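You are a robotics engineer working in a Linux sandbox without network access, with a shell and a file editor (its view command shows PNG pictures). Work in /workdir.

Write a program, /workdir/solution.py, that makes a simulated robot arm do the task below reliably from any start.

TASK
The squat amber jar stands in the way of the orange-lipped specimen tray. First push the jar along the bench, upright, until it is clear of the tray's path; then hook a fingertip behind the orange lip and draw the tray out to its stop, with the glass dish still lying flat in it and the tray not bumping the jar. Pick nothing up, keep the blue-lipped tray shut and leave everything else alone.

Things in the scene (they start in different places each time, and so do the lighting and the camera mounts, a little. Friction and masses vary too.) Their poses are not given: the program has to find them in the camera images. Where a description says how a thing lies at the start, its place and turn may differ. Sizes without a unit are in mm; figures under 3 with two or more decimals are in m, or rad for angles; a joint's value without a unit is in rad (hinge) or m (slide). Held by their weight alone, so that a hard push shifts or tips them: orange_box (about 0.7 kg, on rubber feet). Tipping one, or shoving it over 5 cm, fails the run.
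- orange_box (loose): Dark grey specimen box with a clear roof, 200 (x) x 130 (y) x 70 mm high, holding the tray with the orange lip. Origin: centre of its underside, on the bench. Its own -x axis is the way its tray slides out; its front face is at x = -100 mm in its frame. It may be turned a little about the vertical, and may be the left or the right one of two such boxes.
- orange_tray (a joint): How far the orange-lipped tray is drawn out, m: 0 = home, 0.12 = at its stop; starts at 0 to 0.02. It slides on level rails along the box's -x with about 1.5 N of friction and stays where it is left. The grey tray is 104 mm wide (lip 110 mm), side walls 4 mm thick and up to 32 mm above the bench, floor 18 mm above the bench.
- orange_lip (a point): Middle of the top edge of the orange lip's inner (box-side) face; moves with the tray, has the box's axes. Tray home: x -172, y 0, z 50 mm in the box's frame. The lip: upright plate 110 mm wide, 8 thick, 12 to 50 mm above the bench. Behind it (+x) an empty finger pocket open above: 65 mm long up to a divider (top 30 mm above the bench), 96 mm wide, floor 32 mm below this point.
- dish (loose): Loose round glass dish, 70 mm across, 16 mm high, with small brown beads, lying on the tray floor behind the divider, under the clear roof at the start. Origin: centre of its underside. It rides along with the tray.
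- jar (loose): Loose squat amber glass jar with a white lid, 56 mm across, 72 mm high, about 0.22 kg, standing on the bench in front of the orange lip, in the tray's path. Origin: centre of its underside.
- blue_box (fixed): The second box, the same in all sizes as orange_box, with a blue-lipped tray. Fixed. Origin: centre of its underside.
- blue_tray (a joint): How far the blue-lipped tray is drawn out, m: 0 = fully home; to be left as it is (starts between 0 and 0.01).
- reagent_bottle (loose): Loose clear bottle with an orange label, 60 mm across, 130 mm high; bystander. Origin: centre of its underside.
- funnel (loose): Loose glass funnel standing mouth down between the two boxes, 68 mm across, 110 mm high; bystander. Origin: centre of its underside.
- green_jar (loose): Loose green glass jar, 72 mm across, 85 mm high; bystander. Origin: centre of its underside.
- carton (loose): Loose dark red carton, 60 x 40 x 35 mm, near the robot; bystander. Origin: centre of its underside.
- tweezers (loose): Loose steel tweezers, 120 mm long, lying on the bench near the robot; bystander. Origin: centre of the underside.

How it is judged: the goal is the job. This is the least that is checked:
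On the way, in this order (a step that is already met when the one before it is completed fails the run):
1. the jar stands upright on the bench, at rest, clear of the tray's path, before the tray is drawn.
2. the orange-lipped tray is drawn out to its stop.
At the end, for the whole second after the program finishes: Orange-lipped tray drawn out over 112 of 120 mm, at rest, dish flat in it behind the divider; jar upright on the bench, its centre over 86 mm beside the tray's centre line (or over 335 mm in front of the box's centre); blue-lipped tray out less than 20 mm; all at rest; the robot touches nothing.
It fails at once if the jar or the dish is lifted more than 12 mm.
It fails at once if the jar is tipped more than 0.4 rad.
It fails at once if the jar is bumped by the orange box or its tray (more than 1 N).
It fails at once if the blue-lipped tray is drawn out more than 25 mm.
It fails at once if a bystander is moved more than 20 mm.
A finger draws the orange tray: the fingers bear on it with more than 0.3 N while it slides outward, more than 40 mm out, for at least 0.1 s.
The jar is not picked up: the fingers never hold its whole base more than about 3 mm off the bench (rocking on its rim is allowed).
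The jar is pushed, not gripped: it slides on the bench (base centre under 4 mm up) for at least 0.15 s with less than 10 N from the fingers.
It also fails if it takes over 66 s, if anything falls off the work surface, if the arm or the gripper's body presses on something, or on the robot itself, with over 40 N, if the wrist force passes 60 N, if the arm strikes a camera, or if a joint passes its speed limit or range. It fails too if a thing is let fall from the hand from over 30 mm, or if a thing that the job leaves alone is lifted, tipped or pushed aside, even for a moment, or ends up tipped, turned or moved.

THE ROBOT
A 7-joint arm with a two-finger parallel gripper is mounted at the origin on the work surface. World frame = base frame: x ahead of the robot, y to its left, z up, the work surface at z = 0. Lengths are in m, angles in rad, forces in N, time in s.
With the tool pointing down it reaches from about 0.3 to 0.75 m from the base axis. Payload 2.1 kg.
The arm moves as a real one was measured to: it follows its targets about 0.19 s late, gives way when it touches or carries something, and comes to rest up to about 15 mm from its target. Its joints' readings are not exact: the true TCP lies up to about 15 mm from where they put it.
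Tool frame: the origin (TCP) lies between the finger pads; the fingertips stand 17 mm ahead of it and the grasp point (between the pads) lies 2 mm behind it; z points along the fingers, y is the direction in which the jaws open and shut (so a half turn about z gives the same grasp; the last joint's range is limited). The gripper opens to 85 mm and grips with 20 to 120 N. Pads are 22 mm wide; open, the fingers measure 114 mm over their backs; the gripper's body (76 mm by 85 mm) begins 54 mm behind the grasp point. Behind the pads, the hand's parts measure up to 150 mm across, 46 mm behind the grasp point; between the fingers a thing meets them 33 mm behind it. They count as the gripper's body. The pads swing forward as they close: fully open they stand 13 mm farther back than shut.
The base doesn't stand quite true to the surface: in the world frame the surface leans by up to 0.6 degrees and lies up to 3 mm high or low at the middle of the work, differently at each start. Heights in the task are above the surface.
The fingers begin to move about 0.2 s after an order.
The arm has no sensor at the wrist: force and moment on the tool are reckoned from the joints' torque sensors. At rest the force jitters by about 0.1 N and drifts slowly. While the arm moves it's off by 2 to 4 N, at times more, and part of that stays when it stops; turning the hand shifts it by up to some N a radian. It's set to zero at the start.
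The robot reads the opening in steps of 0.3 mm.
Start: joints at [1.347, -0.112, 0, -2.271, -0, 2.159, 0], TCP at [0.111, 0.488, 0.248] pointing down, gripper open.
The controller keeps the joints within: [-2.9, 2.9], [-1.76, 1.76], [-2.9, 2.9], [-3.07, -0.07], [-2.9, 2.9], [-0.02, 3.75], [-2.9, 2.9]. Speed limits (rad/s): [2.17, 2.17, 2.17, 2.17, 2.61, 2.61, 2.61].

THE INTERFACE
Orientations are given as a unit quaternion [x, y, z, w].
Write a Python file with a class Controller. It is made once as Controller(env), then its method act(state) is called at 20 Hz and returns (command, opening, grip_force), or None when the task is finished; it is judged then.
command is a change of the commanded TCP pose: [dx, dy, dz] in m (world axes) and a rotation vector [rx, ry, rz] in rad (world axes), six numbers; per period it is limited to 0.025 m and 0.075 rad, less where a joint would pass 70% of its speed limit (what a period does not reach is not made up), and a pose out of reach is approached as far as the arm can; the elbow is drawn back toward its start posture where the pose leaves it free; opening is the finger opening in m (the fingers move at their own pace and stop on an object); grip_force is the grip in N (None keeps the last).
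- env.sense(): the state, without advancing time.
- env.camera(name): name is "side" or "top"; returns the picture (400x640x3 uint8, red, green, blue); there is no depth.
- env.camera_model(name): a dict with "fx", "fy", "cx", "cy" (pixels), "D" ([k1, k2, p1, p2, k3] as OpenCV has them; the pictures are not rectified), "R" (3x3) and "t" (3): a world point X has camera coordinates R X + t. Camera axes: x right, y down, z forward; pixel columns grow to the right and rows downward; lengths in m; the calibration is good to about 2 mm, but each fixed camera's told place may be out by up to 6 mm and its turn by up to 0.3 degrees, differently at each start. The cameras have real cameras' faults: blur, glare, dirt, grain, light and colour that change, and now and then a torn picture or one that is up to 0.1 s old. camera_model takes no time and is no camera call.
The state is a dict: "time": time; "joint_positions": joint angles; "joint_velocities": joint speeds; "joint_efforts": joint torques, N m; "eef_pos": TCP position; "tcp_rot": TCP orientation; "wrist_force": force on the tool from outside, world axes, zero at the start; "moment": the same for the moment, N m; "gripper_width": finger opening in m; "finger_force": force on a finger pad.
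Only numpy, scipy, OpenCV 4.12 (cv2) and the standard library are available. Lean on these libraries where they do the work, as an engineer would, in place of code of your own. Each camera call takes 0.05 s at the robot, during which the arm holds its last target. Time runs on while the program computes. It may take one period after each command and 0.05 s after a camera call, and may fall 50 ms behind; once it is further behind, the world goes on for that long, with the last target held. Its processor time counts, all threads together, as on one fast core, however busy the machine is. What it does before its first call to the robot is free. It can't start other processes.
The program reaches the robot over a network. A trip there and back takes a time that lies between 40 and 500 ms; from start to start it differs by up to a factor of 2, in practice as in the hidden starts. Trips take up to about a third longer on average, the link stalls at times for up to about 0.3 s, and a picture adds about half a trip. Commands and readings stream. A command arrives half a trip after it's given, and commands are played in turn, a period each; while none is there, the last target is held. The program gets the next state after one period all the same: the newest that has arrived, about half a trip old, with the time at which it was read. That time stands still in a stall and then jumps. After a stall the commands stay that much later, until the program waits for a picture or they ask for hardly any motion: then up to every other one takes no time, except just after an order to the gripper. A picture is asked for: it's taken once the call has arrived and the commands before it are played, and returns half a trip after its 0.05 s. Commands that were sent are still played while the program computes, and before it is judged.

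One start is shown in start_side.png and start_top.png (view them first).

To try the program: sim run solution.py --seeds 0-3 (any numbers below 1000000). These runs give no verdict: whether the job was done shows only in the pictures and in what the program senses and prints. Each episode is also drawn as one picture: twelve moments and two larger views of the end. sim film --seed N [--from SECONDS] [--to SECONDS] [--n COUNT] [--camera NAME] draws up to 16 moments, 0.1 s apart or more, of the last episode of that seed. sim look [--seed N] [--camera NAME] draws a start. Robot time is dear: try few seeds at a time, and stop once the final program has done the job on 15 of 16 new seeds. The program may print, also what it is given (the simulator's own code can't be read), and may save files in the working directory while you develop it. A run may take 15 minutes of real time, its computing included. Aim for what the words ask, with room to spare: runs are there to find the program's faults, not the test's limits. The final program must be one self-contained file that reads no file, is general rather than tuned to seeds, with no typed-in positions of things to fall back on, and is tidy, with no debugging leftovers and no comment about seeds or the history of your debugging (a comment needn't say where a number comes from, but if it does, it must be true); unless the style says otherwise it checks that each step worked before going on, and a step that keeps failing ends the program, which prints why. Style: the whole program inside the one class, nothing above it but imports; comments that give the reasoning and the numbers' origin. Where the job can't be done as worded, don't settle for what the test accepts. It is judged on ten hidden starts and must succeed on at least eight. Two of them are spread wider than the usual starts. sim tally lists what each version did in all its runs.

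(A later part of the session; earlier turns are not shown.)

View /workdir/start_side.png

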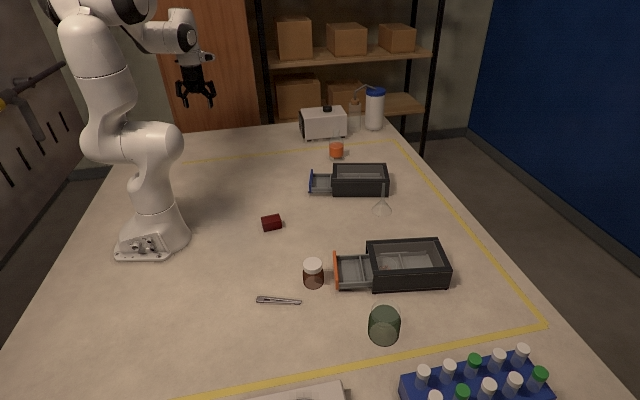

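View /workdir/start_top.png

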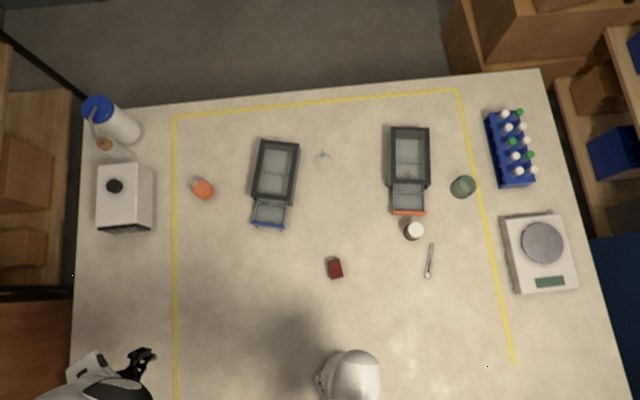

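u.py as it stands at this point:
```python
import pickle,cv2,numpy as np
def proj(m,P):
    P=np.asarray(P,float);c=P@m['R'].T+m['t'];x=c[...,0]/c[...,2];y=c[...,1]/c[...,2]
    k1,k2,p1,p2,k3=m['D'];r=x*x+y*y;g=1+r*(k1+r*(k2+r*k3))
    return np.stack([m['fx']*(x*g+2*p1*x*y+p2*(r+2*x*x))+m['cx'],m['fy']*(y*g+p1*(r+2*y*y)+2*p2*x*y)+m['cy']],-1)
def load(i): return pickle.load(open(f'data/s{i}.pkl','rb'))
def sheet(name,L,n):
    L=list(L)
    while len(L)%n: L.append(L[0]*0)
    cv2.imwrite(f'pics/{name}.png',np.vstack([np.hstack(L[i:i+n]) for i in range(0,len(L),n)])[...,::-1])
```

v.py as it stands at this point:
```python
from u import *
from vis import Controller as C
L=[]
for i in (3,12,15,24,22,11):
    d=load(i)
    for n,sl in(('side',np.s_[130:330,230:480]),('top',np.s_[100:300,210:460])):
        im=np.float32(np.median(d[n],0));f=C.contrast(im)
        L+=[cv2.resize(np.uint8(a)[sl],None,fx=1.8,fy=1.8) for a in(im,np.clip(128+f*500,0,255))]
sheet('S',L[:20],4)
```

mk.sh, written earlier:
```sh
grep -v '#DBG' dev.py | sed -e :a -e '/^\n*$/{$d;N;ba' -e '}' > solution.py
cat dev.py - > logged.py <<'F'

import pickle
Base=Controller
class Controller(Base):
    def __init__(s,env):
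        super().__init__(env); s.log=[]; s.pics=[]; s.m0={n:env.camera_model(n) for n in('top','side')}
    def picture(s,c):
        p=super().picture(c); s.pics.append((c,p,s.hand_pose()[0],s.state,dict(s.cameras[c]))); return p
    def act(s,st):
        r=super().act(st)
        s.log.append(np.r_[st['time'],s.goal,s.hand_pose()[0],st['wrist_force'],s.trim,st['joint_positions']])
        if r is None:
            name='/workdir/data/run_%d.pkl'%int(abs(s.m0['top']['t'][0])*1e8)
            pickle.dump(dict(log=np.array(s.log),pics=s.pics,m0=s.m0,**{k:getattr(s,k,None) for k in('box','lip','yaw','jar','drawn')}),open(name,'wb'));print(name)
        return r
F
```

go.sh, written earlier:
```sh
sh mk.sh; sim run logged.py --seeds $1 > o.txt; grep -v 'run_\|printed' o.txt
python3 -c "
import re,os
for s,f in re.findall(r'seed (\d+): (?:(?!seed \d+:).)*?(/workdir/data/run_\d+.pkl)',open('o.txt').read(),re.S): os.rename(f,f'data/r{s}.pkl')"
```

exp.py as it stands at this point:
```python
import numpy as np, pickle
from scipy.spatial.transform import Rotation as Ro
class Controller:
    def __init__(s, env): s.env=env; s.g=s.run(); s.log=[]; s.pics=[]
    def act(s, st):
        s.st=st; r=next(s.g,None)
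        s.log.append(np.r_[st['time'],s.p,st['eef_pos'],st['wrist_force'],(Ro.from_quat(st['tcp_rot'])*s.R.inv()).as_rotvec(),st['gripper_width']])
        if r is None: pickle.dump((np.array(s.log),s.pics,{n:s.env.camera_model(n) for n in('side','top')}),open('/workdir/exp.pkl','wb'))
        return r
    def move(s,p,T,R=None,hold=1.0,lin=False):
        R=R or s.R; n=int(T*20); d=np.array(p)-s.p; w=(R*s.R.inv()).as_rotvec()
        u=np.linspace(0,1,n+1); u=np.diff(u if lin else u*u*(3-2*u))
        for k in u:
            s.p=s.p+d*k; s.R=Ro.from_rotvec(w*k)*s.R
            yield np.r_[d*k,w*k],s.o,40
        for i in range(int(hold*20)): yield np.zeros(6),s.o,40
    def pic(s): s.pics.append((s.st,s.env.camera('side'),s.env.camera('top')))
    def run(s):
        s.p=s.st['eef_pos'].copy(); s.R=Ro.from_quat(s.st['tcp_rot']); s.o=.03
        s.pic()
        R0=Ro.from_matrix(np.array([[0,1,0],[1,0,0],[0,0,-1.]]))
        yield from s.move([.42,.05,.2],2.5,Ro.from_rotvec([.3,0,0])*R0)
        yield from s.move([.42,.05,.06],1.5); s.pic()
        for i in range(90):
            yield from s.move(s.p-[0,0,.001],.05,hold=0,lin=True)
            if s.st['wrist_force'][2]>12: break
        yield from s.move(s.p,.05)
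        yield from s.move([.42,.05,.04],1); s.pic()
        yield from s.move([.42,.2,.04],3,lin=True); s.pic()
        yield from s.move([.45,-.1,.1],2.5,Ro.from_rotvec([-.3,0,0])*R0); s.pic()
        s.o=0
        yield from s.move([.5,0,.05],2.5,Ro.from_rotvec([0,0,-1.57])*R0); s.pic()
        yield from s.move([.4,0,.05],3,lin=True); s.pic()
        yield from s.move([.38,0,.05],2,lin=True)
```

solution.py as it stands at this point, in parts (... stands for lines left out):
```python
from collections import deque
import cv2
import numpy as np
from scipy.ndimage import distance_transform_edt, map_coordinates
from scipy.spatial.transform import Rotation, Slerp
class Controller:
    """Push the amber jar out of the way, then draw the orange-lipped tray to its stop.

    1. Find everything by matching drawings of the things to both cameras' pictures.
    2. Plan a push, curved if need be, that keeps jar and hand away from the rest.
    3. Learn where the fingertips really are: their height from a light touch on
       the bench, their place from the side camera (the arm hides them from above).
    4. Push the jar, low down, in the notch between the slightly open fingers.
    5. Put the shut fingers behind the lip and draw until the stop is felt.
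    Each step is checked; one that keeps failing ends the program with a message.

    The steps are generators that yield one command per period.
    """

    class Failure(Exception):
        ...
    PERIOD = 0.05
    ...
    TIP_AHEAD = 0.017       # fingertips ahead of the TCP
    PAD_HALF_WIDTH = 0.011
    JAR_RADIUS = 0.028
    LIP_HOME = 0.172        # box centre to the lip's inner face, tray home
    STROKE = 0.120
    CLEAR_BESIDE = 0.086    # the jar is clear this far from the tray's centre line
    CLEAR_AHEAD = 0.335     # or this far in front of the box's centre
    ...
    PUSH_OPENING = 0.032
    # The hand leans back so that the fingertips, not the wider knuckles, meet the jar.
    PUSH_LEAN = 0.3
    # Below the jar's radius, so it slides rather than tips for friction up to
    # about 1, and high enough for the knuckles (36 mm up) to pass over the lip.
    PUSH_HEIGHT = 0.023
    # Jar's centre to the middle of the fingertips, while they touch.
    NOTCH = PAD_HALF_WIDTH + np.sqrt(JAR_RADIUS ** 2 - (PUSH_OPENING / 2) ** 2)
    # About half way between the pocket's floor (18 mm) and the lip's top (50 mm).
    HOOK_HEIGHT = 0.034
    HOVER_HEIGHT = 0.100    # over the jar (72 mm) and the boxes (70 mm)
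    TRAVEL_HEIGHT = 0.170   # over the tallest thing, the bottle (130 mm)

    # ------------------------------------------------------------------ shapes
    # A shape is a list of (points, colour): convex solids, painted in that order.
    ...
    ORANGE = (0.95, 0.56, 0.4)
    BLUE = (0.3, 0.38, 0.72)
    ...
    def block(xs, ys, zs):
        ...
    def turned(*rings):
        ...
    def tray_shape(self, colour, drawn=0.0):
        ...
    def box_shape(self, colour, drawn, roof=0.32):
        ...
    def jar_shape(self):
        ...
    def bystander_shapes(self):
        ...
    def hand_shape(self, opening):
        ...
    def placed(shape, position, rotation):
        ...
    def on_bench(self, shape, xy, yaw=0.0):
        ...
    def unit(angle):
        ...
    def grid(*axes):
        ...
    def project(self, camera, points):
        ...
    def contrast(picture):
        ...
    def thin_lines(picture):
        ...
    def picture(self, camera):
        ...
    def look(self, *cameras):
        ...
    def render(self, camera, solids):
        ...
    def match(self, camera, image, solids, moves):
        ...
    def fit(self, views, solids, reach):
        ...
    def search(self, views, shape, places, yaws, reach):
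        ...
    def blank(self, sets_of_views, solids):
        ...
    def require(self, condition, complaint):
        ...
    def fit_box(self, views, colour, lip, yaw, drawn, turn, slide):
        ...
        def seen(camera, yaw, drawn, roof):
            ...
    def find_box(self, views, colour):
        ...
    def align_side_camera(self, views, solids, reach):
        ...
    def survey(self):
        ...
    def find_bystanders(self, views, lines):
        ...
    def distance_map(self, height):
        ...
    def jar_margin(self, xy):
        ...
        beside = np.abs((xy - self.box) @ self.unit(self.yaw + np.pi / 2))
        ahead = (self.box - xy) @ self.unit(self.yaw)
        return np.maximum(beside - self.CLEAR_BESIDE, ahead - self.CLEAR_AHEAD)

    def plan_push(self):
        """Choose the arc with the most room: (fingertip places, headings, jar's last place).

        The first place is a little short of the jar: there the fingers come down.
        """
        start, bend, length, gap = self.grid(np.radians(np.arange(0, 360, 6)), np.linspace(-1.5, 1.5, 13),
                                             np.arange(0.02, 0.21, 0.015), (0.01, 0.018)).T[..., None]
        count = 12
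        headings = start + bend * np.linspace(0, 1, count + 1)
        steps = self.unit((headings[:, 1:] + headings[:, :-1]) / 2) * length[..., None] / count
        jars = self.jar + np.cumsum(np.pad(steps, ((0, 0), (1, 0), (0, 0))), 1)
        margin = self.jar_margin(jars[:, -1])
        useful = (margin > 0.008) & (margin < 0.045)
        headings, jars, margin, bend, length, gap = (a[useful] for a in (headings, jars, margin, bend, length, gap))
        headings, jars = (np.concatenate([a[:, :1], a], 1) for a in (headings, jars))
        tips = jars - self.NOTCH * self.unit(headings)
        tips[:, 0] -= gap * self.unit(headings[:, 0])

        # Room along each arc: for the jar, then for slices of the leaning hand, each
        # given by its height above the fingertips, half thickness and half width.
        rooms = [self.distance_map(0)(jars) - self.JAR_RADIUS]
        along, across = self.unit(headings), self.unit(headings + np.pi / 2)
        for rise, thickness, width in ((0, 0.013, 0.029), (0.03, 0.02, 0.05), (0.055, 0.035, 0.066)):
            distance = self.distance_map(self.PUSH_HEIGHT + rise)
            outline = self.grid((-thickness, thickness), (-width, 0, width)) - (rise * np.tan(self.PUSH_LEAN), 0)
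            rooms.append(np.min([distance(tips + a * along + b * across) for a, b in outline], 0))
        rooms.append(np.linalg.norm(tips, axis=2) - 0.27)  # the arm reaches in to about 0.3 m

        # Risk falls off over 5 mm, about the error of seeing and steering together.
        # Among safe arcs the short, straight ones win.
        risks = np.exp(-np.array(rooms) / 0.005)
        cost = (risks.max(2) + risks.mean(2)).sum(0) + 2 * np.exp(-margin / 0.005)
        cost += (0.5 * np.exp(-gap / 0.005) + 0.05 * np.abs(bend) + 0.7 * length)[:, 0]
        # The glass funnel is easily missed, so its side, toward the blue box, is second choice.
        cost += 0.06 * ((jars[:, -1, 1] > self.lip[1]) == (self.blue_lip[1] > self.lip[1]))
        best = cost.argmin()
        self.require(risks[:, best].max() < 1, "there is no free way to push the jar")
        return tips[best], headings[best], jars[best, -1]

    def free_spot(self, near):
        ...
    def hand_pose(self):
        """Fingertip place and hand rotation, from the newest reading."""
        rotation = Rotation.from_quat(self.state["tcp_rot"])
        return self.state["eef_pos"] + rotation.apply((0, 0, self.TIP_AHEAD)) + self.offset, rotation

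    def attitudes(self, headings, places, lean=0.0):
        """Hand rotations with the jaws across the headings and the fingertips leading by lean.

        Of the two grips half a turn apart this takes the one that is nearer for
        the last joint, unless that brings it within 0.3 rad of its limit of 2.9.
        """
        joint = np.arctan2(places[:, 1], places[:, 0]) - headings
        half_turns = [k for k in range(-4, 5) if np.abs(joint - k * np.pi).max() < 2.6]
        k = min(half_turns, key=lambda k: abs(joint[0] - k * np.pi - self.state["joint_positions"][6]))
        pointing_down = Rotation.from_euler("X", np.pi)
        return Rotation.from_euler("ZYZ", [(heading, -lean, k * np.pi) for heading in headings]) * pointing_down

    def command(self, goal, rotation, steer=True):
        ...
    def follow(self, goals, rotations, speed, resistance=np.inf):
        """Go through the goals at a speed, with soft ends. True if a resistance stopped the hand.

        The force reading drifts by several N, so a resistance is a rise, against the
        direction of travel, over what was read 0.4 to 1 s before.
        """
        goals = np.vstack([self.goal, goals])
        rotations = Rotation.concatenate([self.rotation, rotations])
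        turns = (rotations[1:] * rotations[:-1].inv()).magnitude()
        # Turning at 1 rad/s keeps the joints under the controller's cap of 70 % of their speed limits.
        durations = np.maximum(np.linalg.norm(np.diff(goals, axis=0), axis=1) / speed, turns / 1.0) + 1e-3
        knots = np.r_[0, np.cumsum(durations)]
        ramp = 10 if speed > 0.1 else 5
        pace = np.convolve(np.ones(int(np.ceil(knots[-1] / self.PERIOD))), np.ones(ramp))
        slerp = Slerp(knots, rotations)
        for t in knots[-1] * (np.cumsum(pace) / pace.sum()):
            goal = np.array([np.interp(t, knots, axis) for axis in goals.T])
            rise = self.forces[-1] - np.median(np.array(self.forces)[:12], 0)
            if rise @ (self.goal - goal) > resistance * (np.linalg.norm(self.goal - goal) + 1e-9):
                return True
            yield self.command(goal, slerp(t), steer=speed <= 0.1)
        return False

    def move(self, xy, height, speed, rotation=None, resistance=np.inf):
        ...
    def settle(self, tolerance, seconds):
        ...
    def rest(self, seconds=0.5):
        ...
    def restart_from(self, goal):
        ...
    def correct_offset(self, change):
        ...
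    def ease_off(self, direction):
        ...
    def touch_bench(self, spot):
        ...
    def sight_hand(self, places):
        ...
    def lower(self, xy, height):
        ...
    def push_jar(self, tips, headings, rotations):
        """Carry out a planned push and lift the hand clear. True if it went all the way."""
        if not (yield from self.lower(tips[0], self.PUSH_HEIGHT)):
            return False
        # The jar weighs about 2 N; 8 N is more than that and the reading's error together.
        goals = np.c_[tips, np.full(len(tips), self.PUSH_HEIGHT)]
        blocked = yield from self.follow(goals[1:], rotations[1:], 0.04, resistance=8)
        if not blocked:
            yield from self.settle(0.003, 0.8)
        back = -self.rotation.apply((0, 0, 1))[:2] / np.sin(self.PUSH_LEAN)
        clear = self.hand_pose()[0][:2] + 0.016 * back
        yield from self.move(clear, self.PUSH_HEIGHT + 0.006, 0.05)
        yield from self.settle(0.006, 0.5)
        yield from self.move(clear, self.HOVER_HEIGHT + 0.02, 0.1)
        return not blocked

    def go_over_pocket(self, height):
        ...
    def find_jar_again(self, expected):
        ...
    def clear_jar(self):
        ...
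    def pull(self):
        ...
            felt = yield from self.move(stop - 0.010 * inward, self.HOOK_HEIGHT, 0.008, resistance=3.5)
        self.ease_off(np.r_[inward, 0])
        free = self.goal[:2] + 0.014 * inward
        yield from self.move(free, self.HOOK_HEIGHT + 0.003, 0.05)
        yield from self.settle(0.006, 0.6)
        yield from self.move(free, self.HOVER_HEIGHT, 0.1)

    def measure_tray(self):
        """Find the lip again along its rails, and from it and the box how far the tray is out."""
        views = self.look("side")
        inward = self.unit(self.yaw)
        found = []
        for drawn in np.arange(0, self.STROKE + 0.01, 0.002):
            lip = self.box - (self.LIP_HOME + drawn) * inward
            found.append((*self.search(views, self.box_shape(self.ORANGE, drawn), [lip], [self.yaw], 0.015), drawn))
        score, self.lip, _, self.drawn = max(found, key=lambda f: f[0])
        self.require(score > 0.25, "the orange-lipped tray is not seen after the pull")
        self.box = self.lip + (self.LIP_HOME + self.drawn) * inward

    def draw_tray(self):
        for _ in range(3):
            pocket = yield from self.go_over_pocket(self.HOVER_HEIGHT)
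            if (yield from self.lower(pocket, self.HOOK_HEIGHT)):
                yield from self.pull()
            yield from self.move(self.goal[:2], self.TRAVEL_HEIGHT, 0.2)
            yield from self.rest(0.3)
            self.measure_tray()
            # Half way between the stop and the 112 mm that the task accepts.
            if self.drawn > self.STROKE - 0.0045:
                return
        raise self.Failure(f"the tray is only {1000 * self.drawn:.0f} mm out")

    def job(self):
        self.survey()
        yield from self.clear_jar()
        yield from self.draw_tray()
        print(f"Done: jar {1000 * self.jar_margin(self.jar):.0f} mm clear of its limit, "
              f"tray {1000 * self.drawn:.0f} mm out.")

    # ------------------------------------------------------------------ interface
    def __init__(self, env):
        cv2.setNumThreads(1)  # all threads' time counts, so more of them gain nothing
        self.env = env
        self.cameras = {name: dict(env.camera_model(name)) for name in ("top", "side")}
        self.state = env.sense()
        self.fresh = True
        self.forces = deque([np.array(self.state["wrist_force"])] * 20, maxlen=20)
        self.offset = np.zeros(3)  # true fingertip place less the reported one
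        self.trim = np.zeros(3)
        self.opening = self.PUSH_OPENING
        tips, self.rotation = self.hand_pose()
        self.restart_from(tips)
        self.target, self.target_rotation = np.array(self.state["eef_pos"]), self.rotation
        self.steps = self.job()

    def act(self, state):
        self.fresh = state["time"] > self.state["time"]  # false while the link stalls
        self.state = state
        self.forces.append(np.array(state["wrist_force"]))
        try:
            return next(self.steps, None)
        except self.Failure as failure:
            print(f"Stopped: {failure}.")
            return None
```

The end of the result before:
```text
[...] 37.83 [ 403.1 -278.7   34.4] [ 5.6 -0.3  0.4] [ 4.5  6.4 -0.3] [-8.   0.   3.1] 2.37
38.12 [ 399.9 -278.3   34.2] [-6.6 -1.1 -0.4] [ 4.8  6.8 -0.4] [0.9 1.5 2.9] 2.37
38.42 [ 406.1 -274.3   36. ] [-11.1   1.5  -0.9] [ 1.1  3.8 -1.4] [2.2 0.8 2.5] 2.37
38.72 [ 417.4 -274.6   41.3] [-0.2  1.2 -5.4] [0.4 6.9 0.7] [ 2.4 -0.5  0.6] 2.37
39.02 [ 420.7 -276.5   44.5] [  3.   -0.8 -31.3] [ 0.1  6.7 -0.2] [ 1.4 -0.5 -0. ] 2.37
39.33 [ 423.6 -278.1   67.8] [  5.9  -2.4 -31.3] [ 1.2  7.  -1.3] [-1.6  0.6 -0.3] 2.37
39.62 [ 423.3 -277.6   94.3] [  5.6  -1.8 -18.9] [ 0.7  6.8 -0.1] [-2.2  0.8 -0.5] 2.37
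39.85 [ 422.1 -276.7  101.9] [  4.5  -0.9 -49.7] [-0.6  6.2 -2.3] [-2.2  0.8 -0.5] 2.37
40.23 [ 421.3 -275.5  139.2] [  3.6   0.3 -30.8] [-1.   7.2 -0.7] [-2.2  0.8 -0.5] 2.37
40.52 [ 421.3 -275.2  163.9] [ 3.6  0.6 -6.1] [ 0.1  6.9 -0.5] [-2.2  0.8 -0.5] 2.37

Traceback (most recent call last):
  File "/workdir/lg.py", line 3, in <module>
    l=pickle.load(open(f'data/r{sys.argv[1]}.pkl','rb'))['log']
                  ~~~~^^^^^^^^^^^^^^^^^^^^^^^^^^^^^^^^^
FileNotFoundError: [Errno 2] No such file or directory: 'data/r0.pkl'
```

```bash
cd /workdir; python3 - <<'E'
s=open('dev.py').read()
def cut(a,b,new):
    global s
    i=s.index(a);j=s.index(b,i);s=s[:i]+new+s[j:]
def rep(a,b):
    global s
    assert a in s,a
    s=s.replace(a,b)
cut("        Of the two grips half","        pointing_down",'''        Of the two rotations half a turn apart this takes the one that keeps the last joint
        nearer mid-range. As measured, a sideways lean turns that joint by about 2.3 times as much.
        """
        relative = np.arctan2(places[:, 1], places[:, 0]) - headings
        joint = relative + 2.3 * lean * np.sin(relative)
        k = round((joint.min() + joint.max()) / 2 / np.pi)
''')
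rep('''            yield self.command(goal, slerp(t), steer=speed <= 0.1)
''','''            if fast:
                self.trim = 0.9 * self.trim  # the friction it made up for belonged to the last stretch
            yield self.command(goal, slerp(t), steer=not fast)
''')
rep("        ramp = 10 if speed > 0.1 else 5\n","        fast = speed > 0.1\n")
rep("np.ones(ramp))","np.ones(10 if fast else 5))")
rep('''        headings, jars = (np.concatenate([a[:, :1], a], 1) for a in (headings, jars))''','''        headings, jars = (np.concatenate([a[:, :1], a, a[:, -1:]], 1) for a in (headings, jars))''')
rep('''        tips[:, 0] -= gap * self.unit(headings[:, 0])
''','''        tips[:, 0] -= gap * self.unit(headings[:, 0])
        tips[:, -1] -= self.BACK_OFF * self.unit(headings[:, -1])
''')
rep("The first place is a little short of the jar: there the fingers come down.","The first and last places are short of the jar: there the fingers come down and go up.")
rep("    # About half way between the pocket's","    BACK_OFF = 0.022        # the hand strays by up to 10 mm as it starts to rise\n    # About half way between the pocket's")
rep("goals[1:], rotations[1:], 0.04","goals[1:-1], rotations[1:-1], 0.04")
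rep("0.016 * back","self.BACK_OFF * back")
cut("    def pull(","    def job(",'''    def measure_tray(self):
        """Find the box and the lip again, and from the two how far the tray is out."""
        views = self.look("side")
        inward = self.unit(self.yaw)
        home = self.box - self.LIP_HOME * inward
        outline, home, _ = self.search(views, self.box_shape(self.ORANGE, 0)[:-1], [home], [self.yaw], 0.015)
        hues = {"side": views["side"] * np.float32((0, 1, 1))}
        rails = home - np.arange(0, self.STROKE + 0.005, 0.008)[:, None] * inward
        hue, lip, _ = self.search(hues, self.tray_shape(self.ORANGE)[-1:], rails, [self.yaw], 0.005)
        self.note('tray', outline, hue, (home - lip) @ inward * 1e3, 'box moved', (home + self.LIP_HOME * inward - self.box) * 1e3)  #DBG
        self.require(min(outline, hue) > 0.2, "the orange-lipped tray is no longer seen")
        self.box = home + self.LIP_HOME * inward
        self.drawn = (home - lip) @ inward
        self.lip = home - self.drawn * inward

    def pull(self):
        """With the fingers in the pocket, draw the tray to its stop; then let go and lift.

        The box slides under about 3 N more than the tray does, which is lost in the force
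        reading. So the hand halts short of the stop, and the camera says how much is left.
        """
        inward = self.unit(self.yaw)
        stop = self.box - (self.LIP_HOME + self.STROKE - self.PAD_HALF_WIDTH) * inward
        snagged = yield from self.move(stop + 0.008 * inward, self.HOOK_HEIGHT, 0.045, resistance=9)
        if not snagged:
            yield from self.rest()
            self.measure_tray()
            yield from self.rest(self.PERIOD)
            expected = (self.hand_pose()[0][:2] - stop) @ inward
            self.note('left', expected * 1e3, (self.STROKE - self.drawn) * 1e3)  #DBG
            stop += np.clip(expected - (self.STROKE - self.drawn), -0.008, 0.004) * inward
            for command in self.move(stop - 0.015 * inward, self.HOOK_HEIGHT, 0.008, resistance=6):
                if (self.hand_pose()[0][:2] - stop) @ inward < 0.001:
                    break
                yield command
        self.note('snag', snagged, 'past', (stop - self.hand_pose()[0][:2]) @ inward * 1e3)  #DBG
        self.ease_off(np.r_[inward, 0])
        free = self.goal[:2] + 0.012 * inward
        yield from self.move(free, self.HOOK_HEIGHT + 0.003, 0.05)
        yield from self.settle(0.006, 0.6)
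        yield from self.move(free, self.HOVER_HEIGHT, 0.1)

    def draw_tray(self):
        for _ in range(3):
            pocket = yield from self.go_over_pocket(self.HOVER_HEIGHT)
            if (yield from self.lower(pocket, self.HOOK_HEIGHT)):
                yield from self.pull()
            yield from self.move(self.goal[:2], self.TRAVEL_HEIGHT, 0.2)
            yield from self.rest(0.3)
            self.measure_tray()
            # About half way between the stop and the 112 mm that the task accepts.
            if self.drawn > self.STROKE - 0.0045:
                return
        raise self.Failure(f"the tray is only {1000 * self.drawn:.0f} mm out")

''')
rep("and draw until the stop is felt.","and draw the tray, checking its travel by camera.")
open('dev.py','w').write(s)
m=open('mk.sh').read().replace("if r is None:","if r is None or (st['time']>65 and not hasattr(s,'sv')):\n            s.sv=1")
open('mk.sh','w').write(m)
E
sh go.sh 0,3,12,16
```

```text
seed 0: ran (41.58 s, 3.22 s of it while the program computed)
  peaks (forces smoothed over 0.04 s; joint_speed as a share of its limit): {'wrist_N': 36.47, 'joint_speed': 0.69}
    0.0 orange 0.67 -8.6 19.0 | 0.0 align 0.76 [-8.33 -1.67] | 0.0 jar 0.79 | 0.0 align 0.56 [0. 4.] | 0.0 blue 0.56 7.75 | 0.0 carton 0.87 | 0.0 green jar 0.28 | 0.0 bottle 0.57 | 0.0 tweezers 0.27 | 0.0 funnel 0.36 | 0.0 room [24.04 21.21 71.56 56.51] margin 39.41 0.0 140.0 18.0 | 12.9 hand 0.51 [ 2.67  9.67 -4.07] | 21.5 pushed 0.0 expect [430.55 368.29] | 26.2 jar again 0.87 [428.35 364.68] 0.32 [458.95 281.94] | 26.2 margin 33.2 | 35.0 tray 0.73 0.47 116.2 box moved [-0.62 -3.75] | 35.6 left 4.37 3.8 | 36.8 snag 0.0 past -0.78 | 39.9 tray 0.77 0.72 121.16 box moved [-1.87  0.62] | Done: jar 37 mm clear of its limit, tray 121 mm out.
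seed 3: ran (61.19 s, 3.67 s of it while the program computed)
  peaks (forces smoothed over 0.04 s; joint_speed as a share of its limit): {'wrist_N': 7.3, 'joint_speed': 0.3}
    0.0 orange 0.57 1.72 1.75 | 0.0 align 0.36 [ -6.67 -15.  ] | 0.0 jar 0.53 | 0.0 align 0.51 [5.  7.5] | 0.0 blue 0.51 2.5 | 0.0 carton 0.81 | 0.0 green jar 0.65 | 0.0 bottle 0.21 | 0.0 tweezers 0.71 | 0.0 funnel 0.26 | 0.0 room [ 30.    35.    96.   193.79] margin 26.54 0.0 140.0 18.0 | 14.2 hand 0.61 [-2.67  7.33  0.5 ] | 21.3 pushed 0.0 expect [ 460.45 -242.16] | 25.9 jar again 0.8 [ 457.62 -245.07] 0.76 [ 456.17 -249.45] | 25.9 margin 26.46 | 34.4 tray 0.29 0.54 103.43 box moved [-0.62 -5.62] | 34.8 left 16.06 16.57 | 36.7 snag 0.0 past -0.76 | 39.2 tray 0.32 0.68 106.85 box moved [-14.38  -1.25] | 44.4 tray 0.31 0.54 104.68 box moved [-0.62 -1.25] | 44.8 left 13.84 15.32 | 46.5 snag 0.0 past -0.79 | 49.3 tray 0.32 0.68 105.31 box moved [-15.    -0.62] | 54.5 tray 0.32 0.58 104.06 box moved [-1.25 -1.25] | 55.0 left 14.22 15.94 | 56.6 snag 0.0 past -0.87 | 59.5 tray 0.35 0.71 105.1 box moved [-14.38  -0.62] | Stopped: the tray is only 105 mm out.
seed 12: ran (40.99 s, 3.67 s of it while the program computed)
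  peaks (forces smoothed over 0.04 s; joint_speed as a share of its limit): {'wrist_N': 17.84, 'joint_speed': 0.34}
    0.0 orange 0.67 -5.16 16.75 | 0.0 align 0.71 [-6.67  1.67] | 0.0 jar 0.83 | 0.0 align 0.59 [-1. -2.] | 0.0 blue 0.55 -2.0 | 0.0 carton 0.8 | 0.0 green jar 0.69 | 0.0 bottle 0.16 | 0.0 tweezers 0.5 | 0.0 funnel 0.27 | 0.0 room [ 21.65  19.07  92.66 196.29] margin 38.64 0.25 125.0 10.0 | 14.7 hand 0.57 [-4.67 12.67 -1.18] | 22.0 pushed 0.0 expect [ 425.82 -225.65] | 27.0 jar again 0.88 [ 424.78 -231.32] 0.78 [ 424.78 -232.78] | 27.0 margin 40.23 | 34.7 tray 0.72 0.54 111.55 box moved [1.87 1.88] | 35.1 left 10.14 8.45 | 36.5 snag 0.0 past 0.47 | 39.2 tray 0.7 0.48 121.21 box moved [-1.25  0.63] | Done: jar 43 mm clear of its limit, tray 121 mm out.
seed 16: ran (41.48 s, 3.75 s of it while the program computed)
  peaks (forces smoothed over 0.04 s; joint_speed as a share of its limit): {'wrist_N': 21.76, 'joint_speed': 0.31}
    0.0 orange 0.64 -2.29 16.0 | 0.0 align 0.68 [1.67 3.33] | 0.0 jar 0.81 | 0.0 align 0.66 [ 0.5 -1.5] | 0.0 blue 0.55 1.0 | 0.0 carton 0.85 | 0.0 green jar 0.68 | 0.0 bottle 0.13 | 0.0 tweezers 0.59 | 0.0 funnel 0.2 | 0.0 room [22.   12.46 82.42 64.22] margin 33.89 -1.5 170.0 18.0 | 14.9 hand 0.57 [-7.    9.33 -4.12] | 23.1 pushed 0.0 expect [ 285.92 -228.44] | 27.0 jar again 0.87 [ 287.35 -230.47] 0.27 [ 287.35 -192.56] | 27.0 margin 30.86 | 35.1 tray 0.63 0.71 103.66 box moved [0.62 1.87] | 35.6 left 16.84 16.34 | 37.0 snag 0.0 past -0.74 | 39.6 tray 0.62 0.76 121.52 box moved [ 0.62 -0.62] | Done: jar 32 mm clear of its limit, tray 122 mm out.
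seed 0 drawn, picture: /workdir/pics/film_35_0.png
seed 3 drawn, picture: /workdir/pics/film_35_3.png
seed 12 drawn, picture: /workdir/pics/film_35_12.png
seed 16 drawn, picture: /workdir/pics/film_35_16.png
4 run
```

```bash
cd /workdir; cat > pk.py <<'E'
import pickle,numpy as np,sys
np.set_printoptions(suppress=True,precision=1,linewidth=200)
for s in sys.argv[1:]:
    l=pickle.load(open(f'data/r{s}.pkl','rb'))['log'];i=np.linalg.norm(l[:,7:10],axis=1).argmax();print(s)
    for r in l[i-9:i+9]: print('%.2f'%r[0],r[4:7]*1e3,(r[4:7]-r[1:4])*1e3,r[7:10],r[10:13]*1e3)
    v=np.abs(l[4:,13:]-l[:-4,13:])/np.maximum(l[4:,:1]-l[:-4,:1],.05);i=v.max(1).argmax();print('speed',l[i,0],v[i],l[:,13:].min(0),l[:,13:].max(0))
E
python3 pk.py 0 12 16; cat > v.py <<'E'
from u import *
from dev import Controller as C
d=pickle.load(open('data/r3.pkl','rb'));c=C.__new__(C);L=[]
P=d['pics'];print([p[0] for p in P])
for p in (P[0],P[1],P[5],P[6]):
    u,v=proj(p[4],np.array([.6,-.12,.04]))
    L.append(cv2.resize(cv2.getRectSubPix(p[1],(170,120),(round(u),round(v))),None,fx=5,fy=5,interpolation=cv2.INTER_CUBIC))
sheet('S',L,2)
c.cameras=d['m0'];V={p[0]:c.contrast(p[1]) for p in P[:2]}
s,lip,yaw,e=c.find_box(V,c.ORANGE);print(lip,yaw,e)
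for n in V:
  for roof in(.32,.55): print(n,roof,[round(float(c.fit({n:V[n]},c.on_bench(c.box_shape(c.ORANGE,e,roof),lip,yaw),.02)[0]),2) for e in np.arange(-.004,.025,.002)])
E
python3 v.py
```

View /workdir/pics/S.png

```text
0
9.40 [347.5 142.   10.7] [0.9 0.7 7.2] [-1.2 -0.2  2.6] [-1.1  5.  -0.7]
9.45 [347.4 142.    9.9] [0.8 0.8 7.3] [-1.6 -0.2  2.5] [-1.2  4.9 -0.7]
9.45 [347.4 142.    9.9] [0.8 0.8 8.1] [-1.6 -0.2  2.5] [-1.2  4.9 -0.7]
9.54 [347.2 142.    8.6] [0.6 0.7 7.5] [-1.  -0.5  2.1] [-1.3  4.9 -0.7]
9.59 [347.2 141.9   7.8] [0.5 0.7 7.5] [-1.6 -0.2  4. ] [-1.3  4.8 -0.8]
9.65 [347.4 142.1   3.3] [ 0.8  0.8 -3.7] [-6.7 -3.4 16.3] [-1.2  4.3  0. ]
9.69 [347.5 142.1   3.1] [ 0.9  0.8 -5.3] [-8.4 -4.2 21.2] [-1.1  3.9  0. ]
9.75 [347.6 142.1   2.9] [ 1.   0.8 -7.6] [-11.4  -5.8  28.1] [-1.   3.5  0. ]
9.79 [347.7 142.2   2.8] [  1.    0.9 -10.6] [-13.9  -6.7  33.8] [-0.9  3.2  0. ]
9.84 [347.7 142.2   2.7] [  1.1   0.9 -14.3] [-15.2  -8.5  38.7] [-0.8  2.8  0. ]
9.89 [347.6 142.3   3. ] [  1.    1.  -18.1] [-10.5  -7.1  22.2] [-0.7  2.6  0. ]
9.94 [347.3 142.3   3.6] [  0.7   1.  -22.5] [-3.3 -3.8  5.8] [-0.6  2.3  0. ]
9.99 [347.5 142.7   4.5] [  0.9   1.4 -27.4] [-2.3 -2.2  1.5] [-0.6  2.1  0. ]
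10.04 [348.4 143.5   6.1] [  1.8   2.2 -32.2] [-2.8 -1.3  0.6] [-0.5  1.9  0. ]
10.09 [349.6 144.8   8.5] [  3.    3.6 -36.9] [-2.  -0.2  0.8] [-0.5  1.7  0. ]
10.14 [350.6 146.8  11.6] [  4.    5.5 -40.9] [-0.9  0.2  0.4] [-0.4  1.5  0. ]
10.19 [351.2 149.   15.4] [  4.6   7.8 -44.1] [-1.1 -0.2  0. ] [-0.4  1.4  0. ]
10.24 [351.8 151.1  19.9] [  5.2   9.8 -46.8] [-1.2 -0.1 -0.2] [-0.3  1.2  0. ]
speed 10.4417 [1.5 0.  1.4 0.  0.4 0.3 0.4] [ 0.4 -0.6 -2.  -2.9 -0.1  2.2 -2. ] [ 2.2  0.4  0.2 -2.2  0.9  3.1  0.7]
12
10.76 [ 300.6 -136.3    8.9] [-0.1 -0.2  7. ] [-2.  -0.3  2.2] [ 1.6 -1.7 -0.2]
10.81 [ 300.6 -136.4    8.1] [-0.1 -0.3  7.1] [-2.  -0.4  2.1] [ 1.6 -1.7 -0.2]
10.85 [ 300.5 -136.5    7.5] [-0.2 -0.4  7.2] [-2.1 -1.1  1.9] [ 1.6 -1.7 -0.2]
10.91 [ 300.5 -136.6    6.6] [-0.2 -0.5  7.1] [-2.7 -1.3  1.8] [ 1.6 -1.6 -0.2]
10.96 [ 300.4 -136.7    5.9] [-0.3 -0.6  7.2] [-2.8 -1.4  2. ] [ 1.6 -1.6 -0.2]
11.02 [ 300.4 -136.8    5. ] [-0.3 -0.7  7.1] [-3.  -1.2  1.7] [ 1.7 -1.5 -0.2]
11.06 [ 300.4 -136.9    3.3] [-0.3 -0.7 -3.7] [-3.9 -0.3  6.6] [ 1.5 -1.4  0. ]
11.11 [ 300.6 -136.9    3. ] [-0.1 -0.7 -5.4] [-7.6  1.2 14.6] [ 1.4 -1.2  0. ]
11.16 [ 300.6 -136.9    2.9] [-0.1 -0.7 -7.6] [-8.4  1.2 16.4] [ 1.2 -1.1  0. ]
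11.22 [ 300.6 -136.9    2.8] [ -0.1  -0.7 -10.5] [-9.1  1.5 18.7] [ 1.1 -1.   0. ]
11.26 [ 300.8 -136.8    3. ] [  0.1  -0.6 -13.9] [-9.7 -0.3 11.9] [ 1.  -0.9  0. ]
11.31 [ 300.6 -136.7    3.2] [ -0.1  -0.6 -17.9] [-7.3 -1.2  5.8] [ 0.9 -0.8  0. ]
11.36 [ 300.8 -136.8    3.5] [  0.1  -0.6 -22.7] [-3.9 -1.9  1. ] [ 0.8 -0.7  0. ]
11.42 [ 301.6 -136.4    4.1] [  0.9  -0.2 -27.8] [-2.9 -1.7  0.6] [ 0.7 -0.7  0. ]
11.46 [ 302.4 -136.2    4.8] [  1.7   0.  -33.4] [-3.1 -1.4  0.5] [ 0.6 -0.6  0. ]
11.52 [ 303.5 -136.6    6.7] [  2.8  -0.4 -38.7] [-2.8 -0.9  0.6] [ 0.6 -0.5  0. ]
11.56 [ 304.4 -137.3    8.7] [  3.7  -1.2 -43.8] [-2.5  0.4  0.4] [ 0.5 -0.5  0. ]
11.61 [ 305.7 -138.5   11.9] [  5.   -2.3 -47.6] [-2.5  1.1 -0.6] [ 0.5 -0.4  0. ]
speed 26.2667 [0.  0.1 0.  0.2 0.3 0.1 0.8] [-0.3 -0.9 -1.  -2.9 -1.2  1.9 -1.7] [ 1.3  0.3  0.  -2.3  0.   2.9  0. ]
16
10.94 [ 290.9 -138.3   10.2] [-0.1  0.5  8.4] [-1.1  0.6  3. ] [ 1.6 -1.3 -1. ]
10.99 [ 290.8 -138.3    9.4] [-0.2  0.5  8.4] [-1.5  0.6  3. ] [ 1.6 -1.4 -1. ]
11.03 [ 290.8 -138.3    8.8] [-0.3  0.5  8.5] [-1.3  0.7  2.7] [ 1.6 -1.4 -1. ]
11.09 [ 290.7 -138.3    7.9] [-0.3  0.5  8.4] [-1.3  0.2  2.3] [ 1.6 -1.5 -0.9]
11.13 [ 290.9 -138.4    3.3] [-0.1  0.4 -3.7] [-3.9  1.9 11.4] [ 1.5 -1.3  0. ]
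11.19 [ 291.  -138.3    3.1] [-0.1  0.5 -5.3] [-5.8  1.7 15.9] [ 1.3 -1.2  0. ]
11.24 [ 290.9 -138.4    3.1] [-0.1  0.4 -7.4] [-5.7  3.5 17.5] [ 1.2 -1.1  0. ]
11.29 [ 290.9 -138.4    3.1] [ -0.1   0.4 -10.3] [-6.1  3.2 18.8] [ 1.1 -1.   0. ]
11.34 [ 290.9 -138.4    3. ] [ -0.1   0.4 -13.9] [-6.3  3.8 20.7] [ 1.  -0.9  0. ]
11.39 [ 290.9 -138.4    3. ] [ -0.1   0.4 -18.2] [-6.8  4.1 22.1] [ 0.9 -0.8  0. ]
11.44 [ 291.1 -138.3    3.1] [  0.    0.5 -23.1] [-7.9  3.3 19.7] [ 0.8 -0.7  0. ]
11.49 [ 291.1 -138.3    3.4] [  0.    0.5 -28.5] [-5.1  2.   8. ] [ 0.7 -0.6  0. ]
11.54 [ 291.  -138.3    3.6] [ -0.    0.5 -34.7] [-2.8  1.5  3.4] [ 0.6 -0.6  0. ]
11.59 [ 291.3 -138.5    3.9] [  0.3   0.4 -41.5] [-0.7  0.5  0.7] [ 0.6 -0.5  0. ]
11.64 [ 292.1 -138.4    4.5] [  1.    0.4 -48. ] [-1.   0.3  0.3] [ 0.5 -0.5  0. ]
11.69 [ 292.8 -138.5    5.6] [  1.7   0.3 -54. ] [-1.5  0.  -0.8] [ 0.5 -0.4  0. ]
11.74 [ 293.3 -139.     7.4] [  2.3  -0.2 -59.3] [-1.  -0.1 -1.2] [ 0.4 -0.4  0. ]
11.79 [ 294.  -139.8   10. ] [  2.9  -1.  -63.8] [-0.4 -0.5 -1.9] [ 0.4 -0.3  0. ]
speed 12.0833 [0.  0.7 0.1 0.  0.3 0.6 0.3] [-0.4 -0.9 -0.9 -2.9 -1.   1.9 -1. ] [ 1.3  0.3  0.  -2.2  0.   2.8  0. ]
['top', 'side', 'side', 'side', 'top', 'side', 'side', 'side', 'side', 'side', 'side']
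[ 0.537 -0.128] 0.03 0.0017499999999999992
top 0.32 [0.57, 0.59, 0.59, 0.6, 0.59, 0.58, 0.57, 0.54, 0.52, 0.5, 0.47, 0.46, 0.45, 0.45, 0.43]
top 0.55 [0.35, 0.35, 0.35, 0.36, 0.34, 0.34, 0.33, 0.33, 0.35, 0.36, 0.38, 0.38, 0.38, 0.38, 0.36]
side 0.32 [0.35, 0.36, 0.37, 0.36, 0.36, 0.35, 0.34, 0.32, 0.3, 0.27, 0.25, 0.25, 0.24, 0.24, 0.25]
side 0.55 [0.41, 0.42, 0.43, 0.44, 0.44, 0.43, 0.42, 0.4, 0.38, 0.36, 0.34, 0.34, 0.34, 0.31, 0.28]
```

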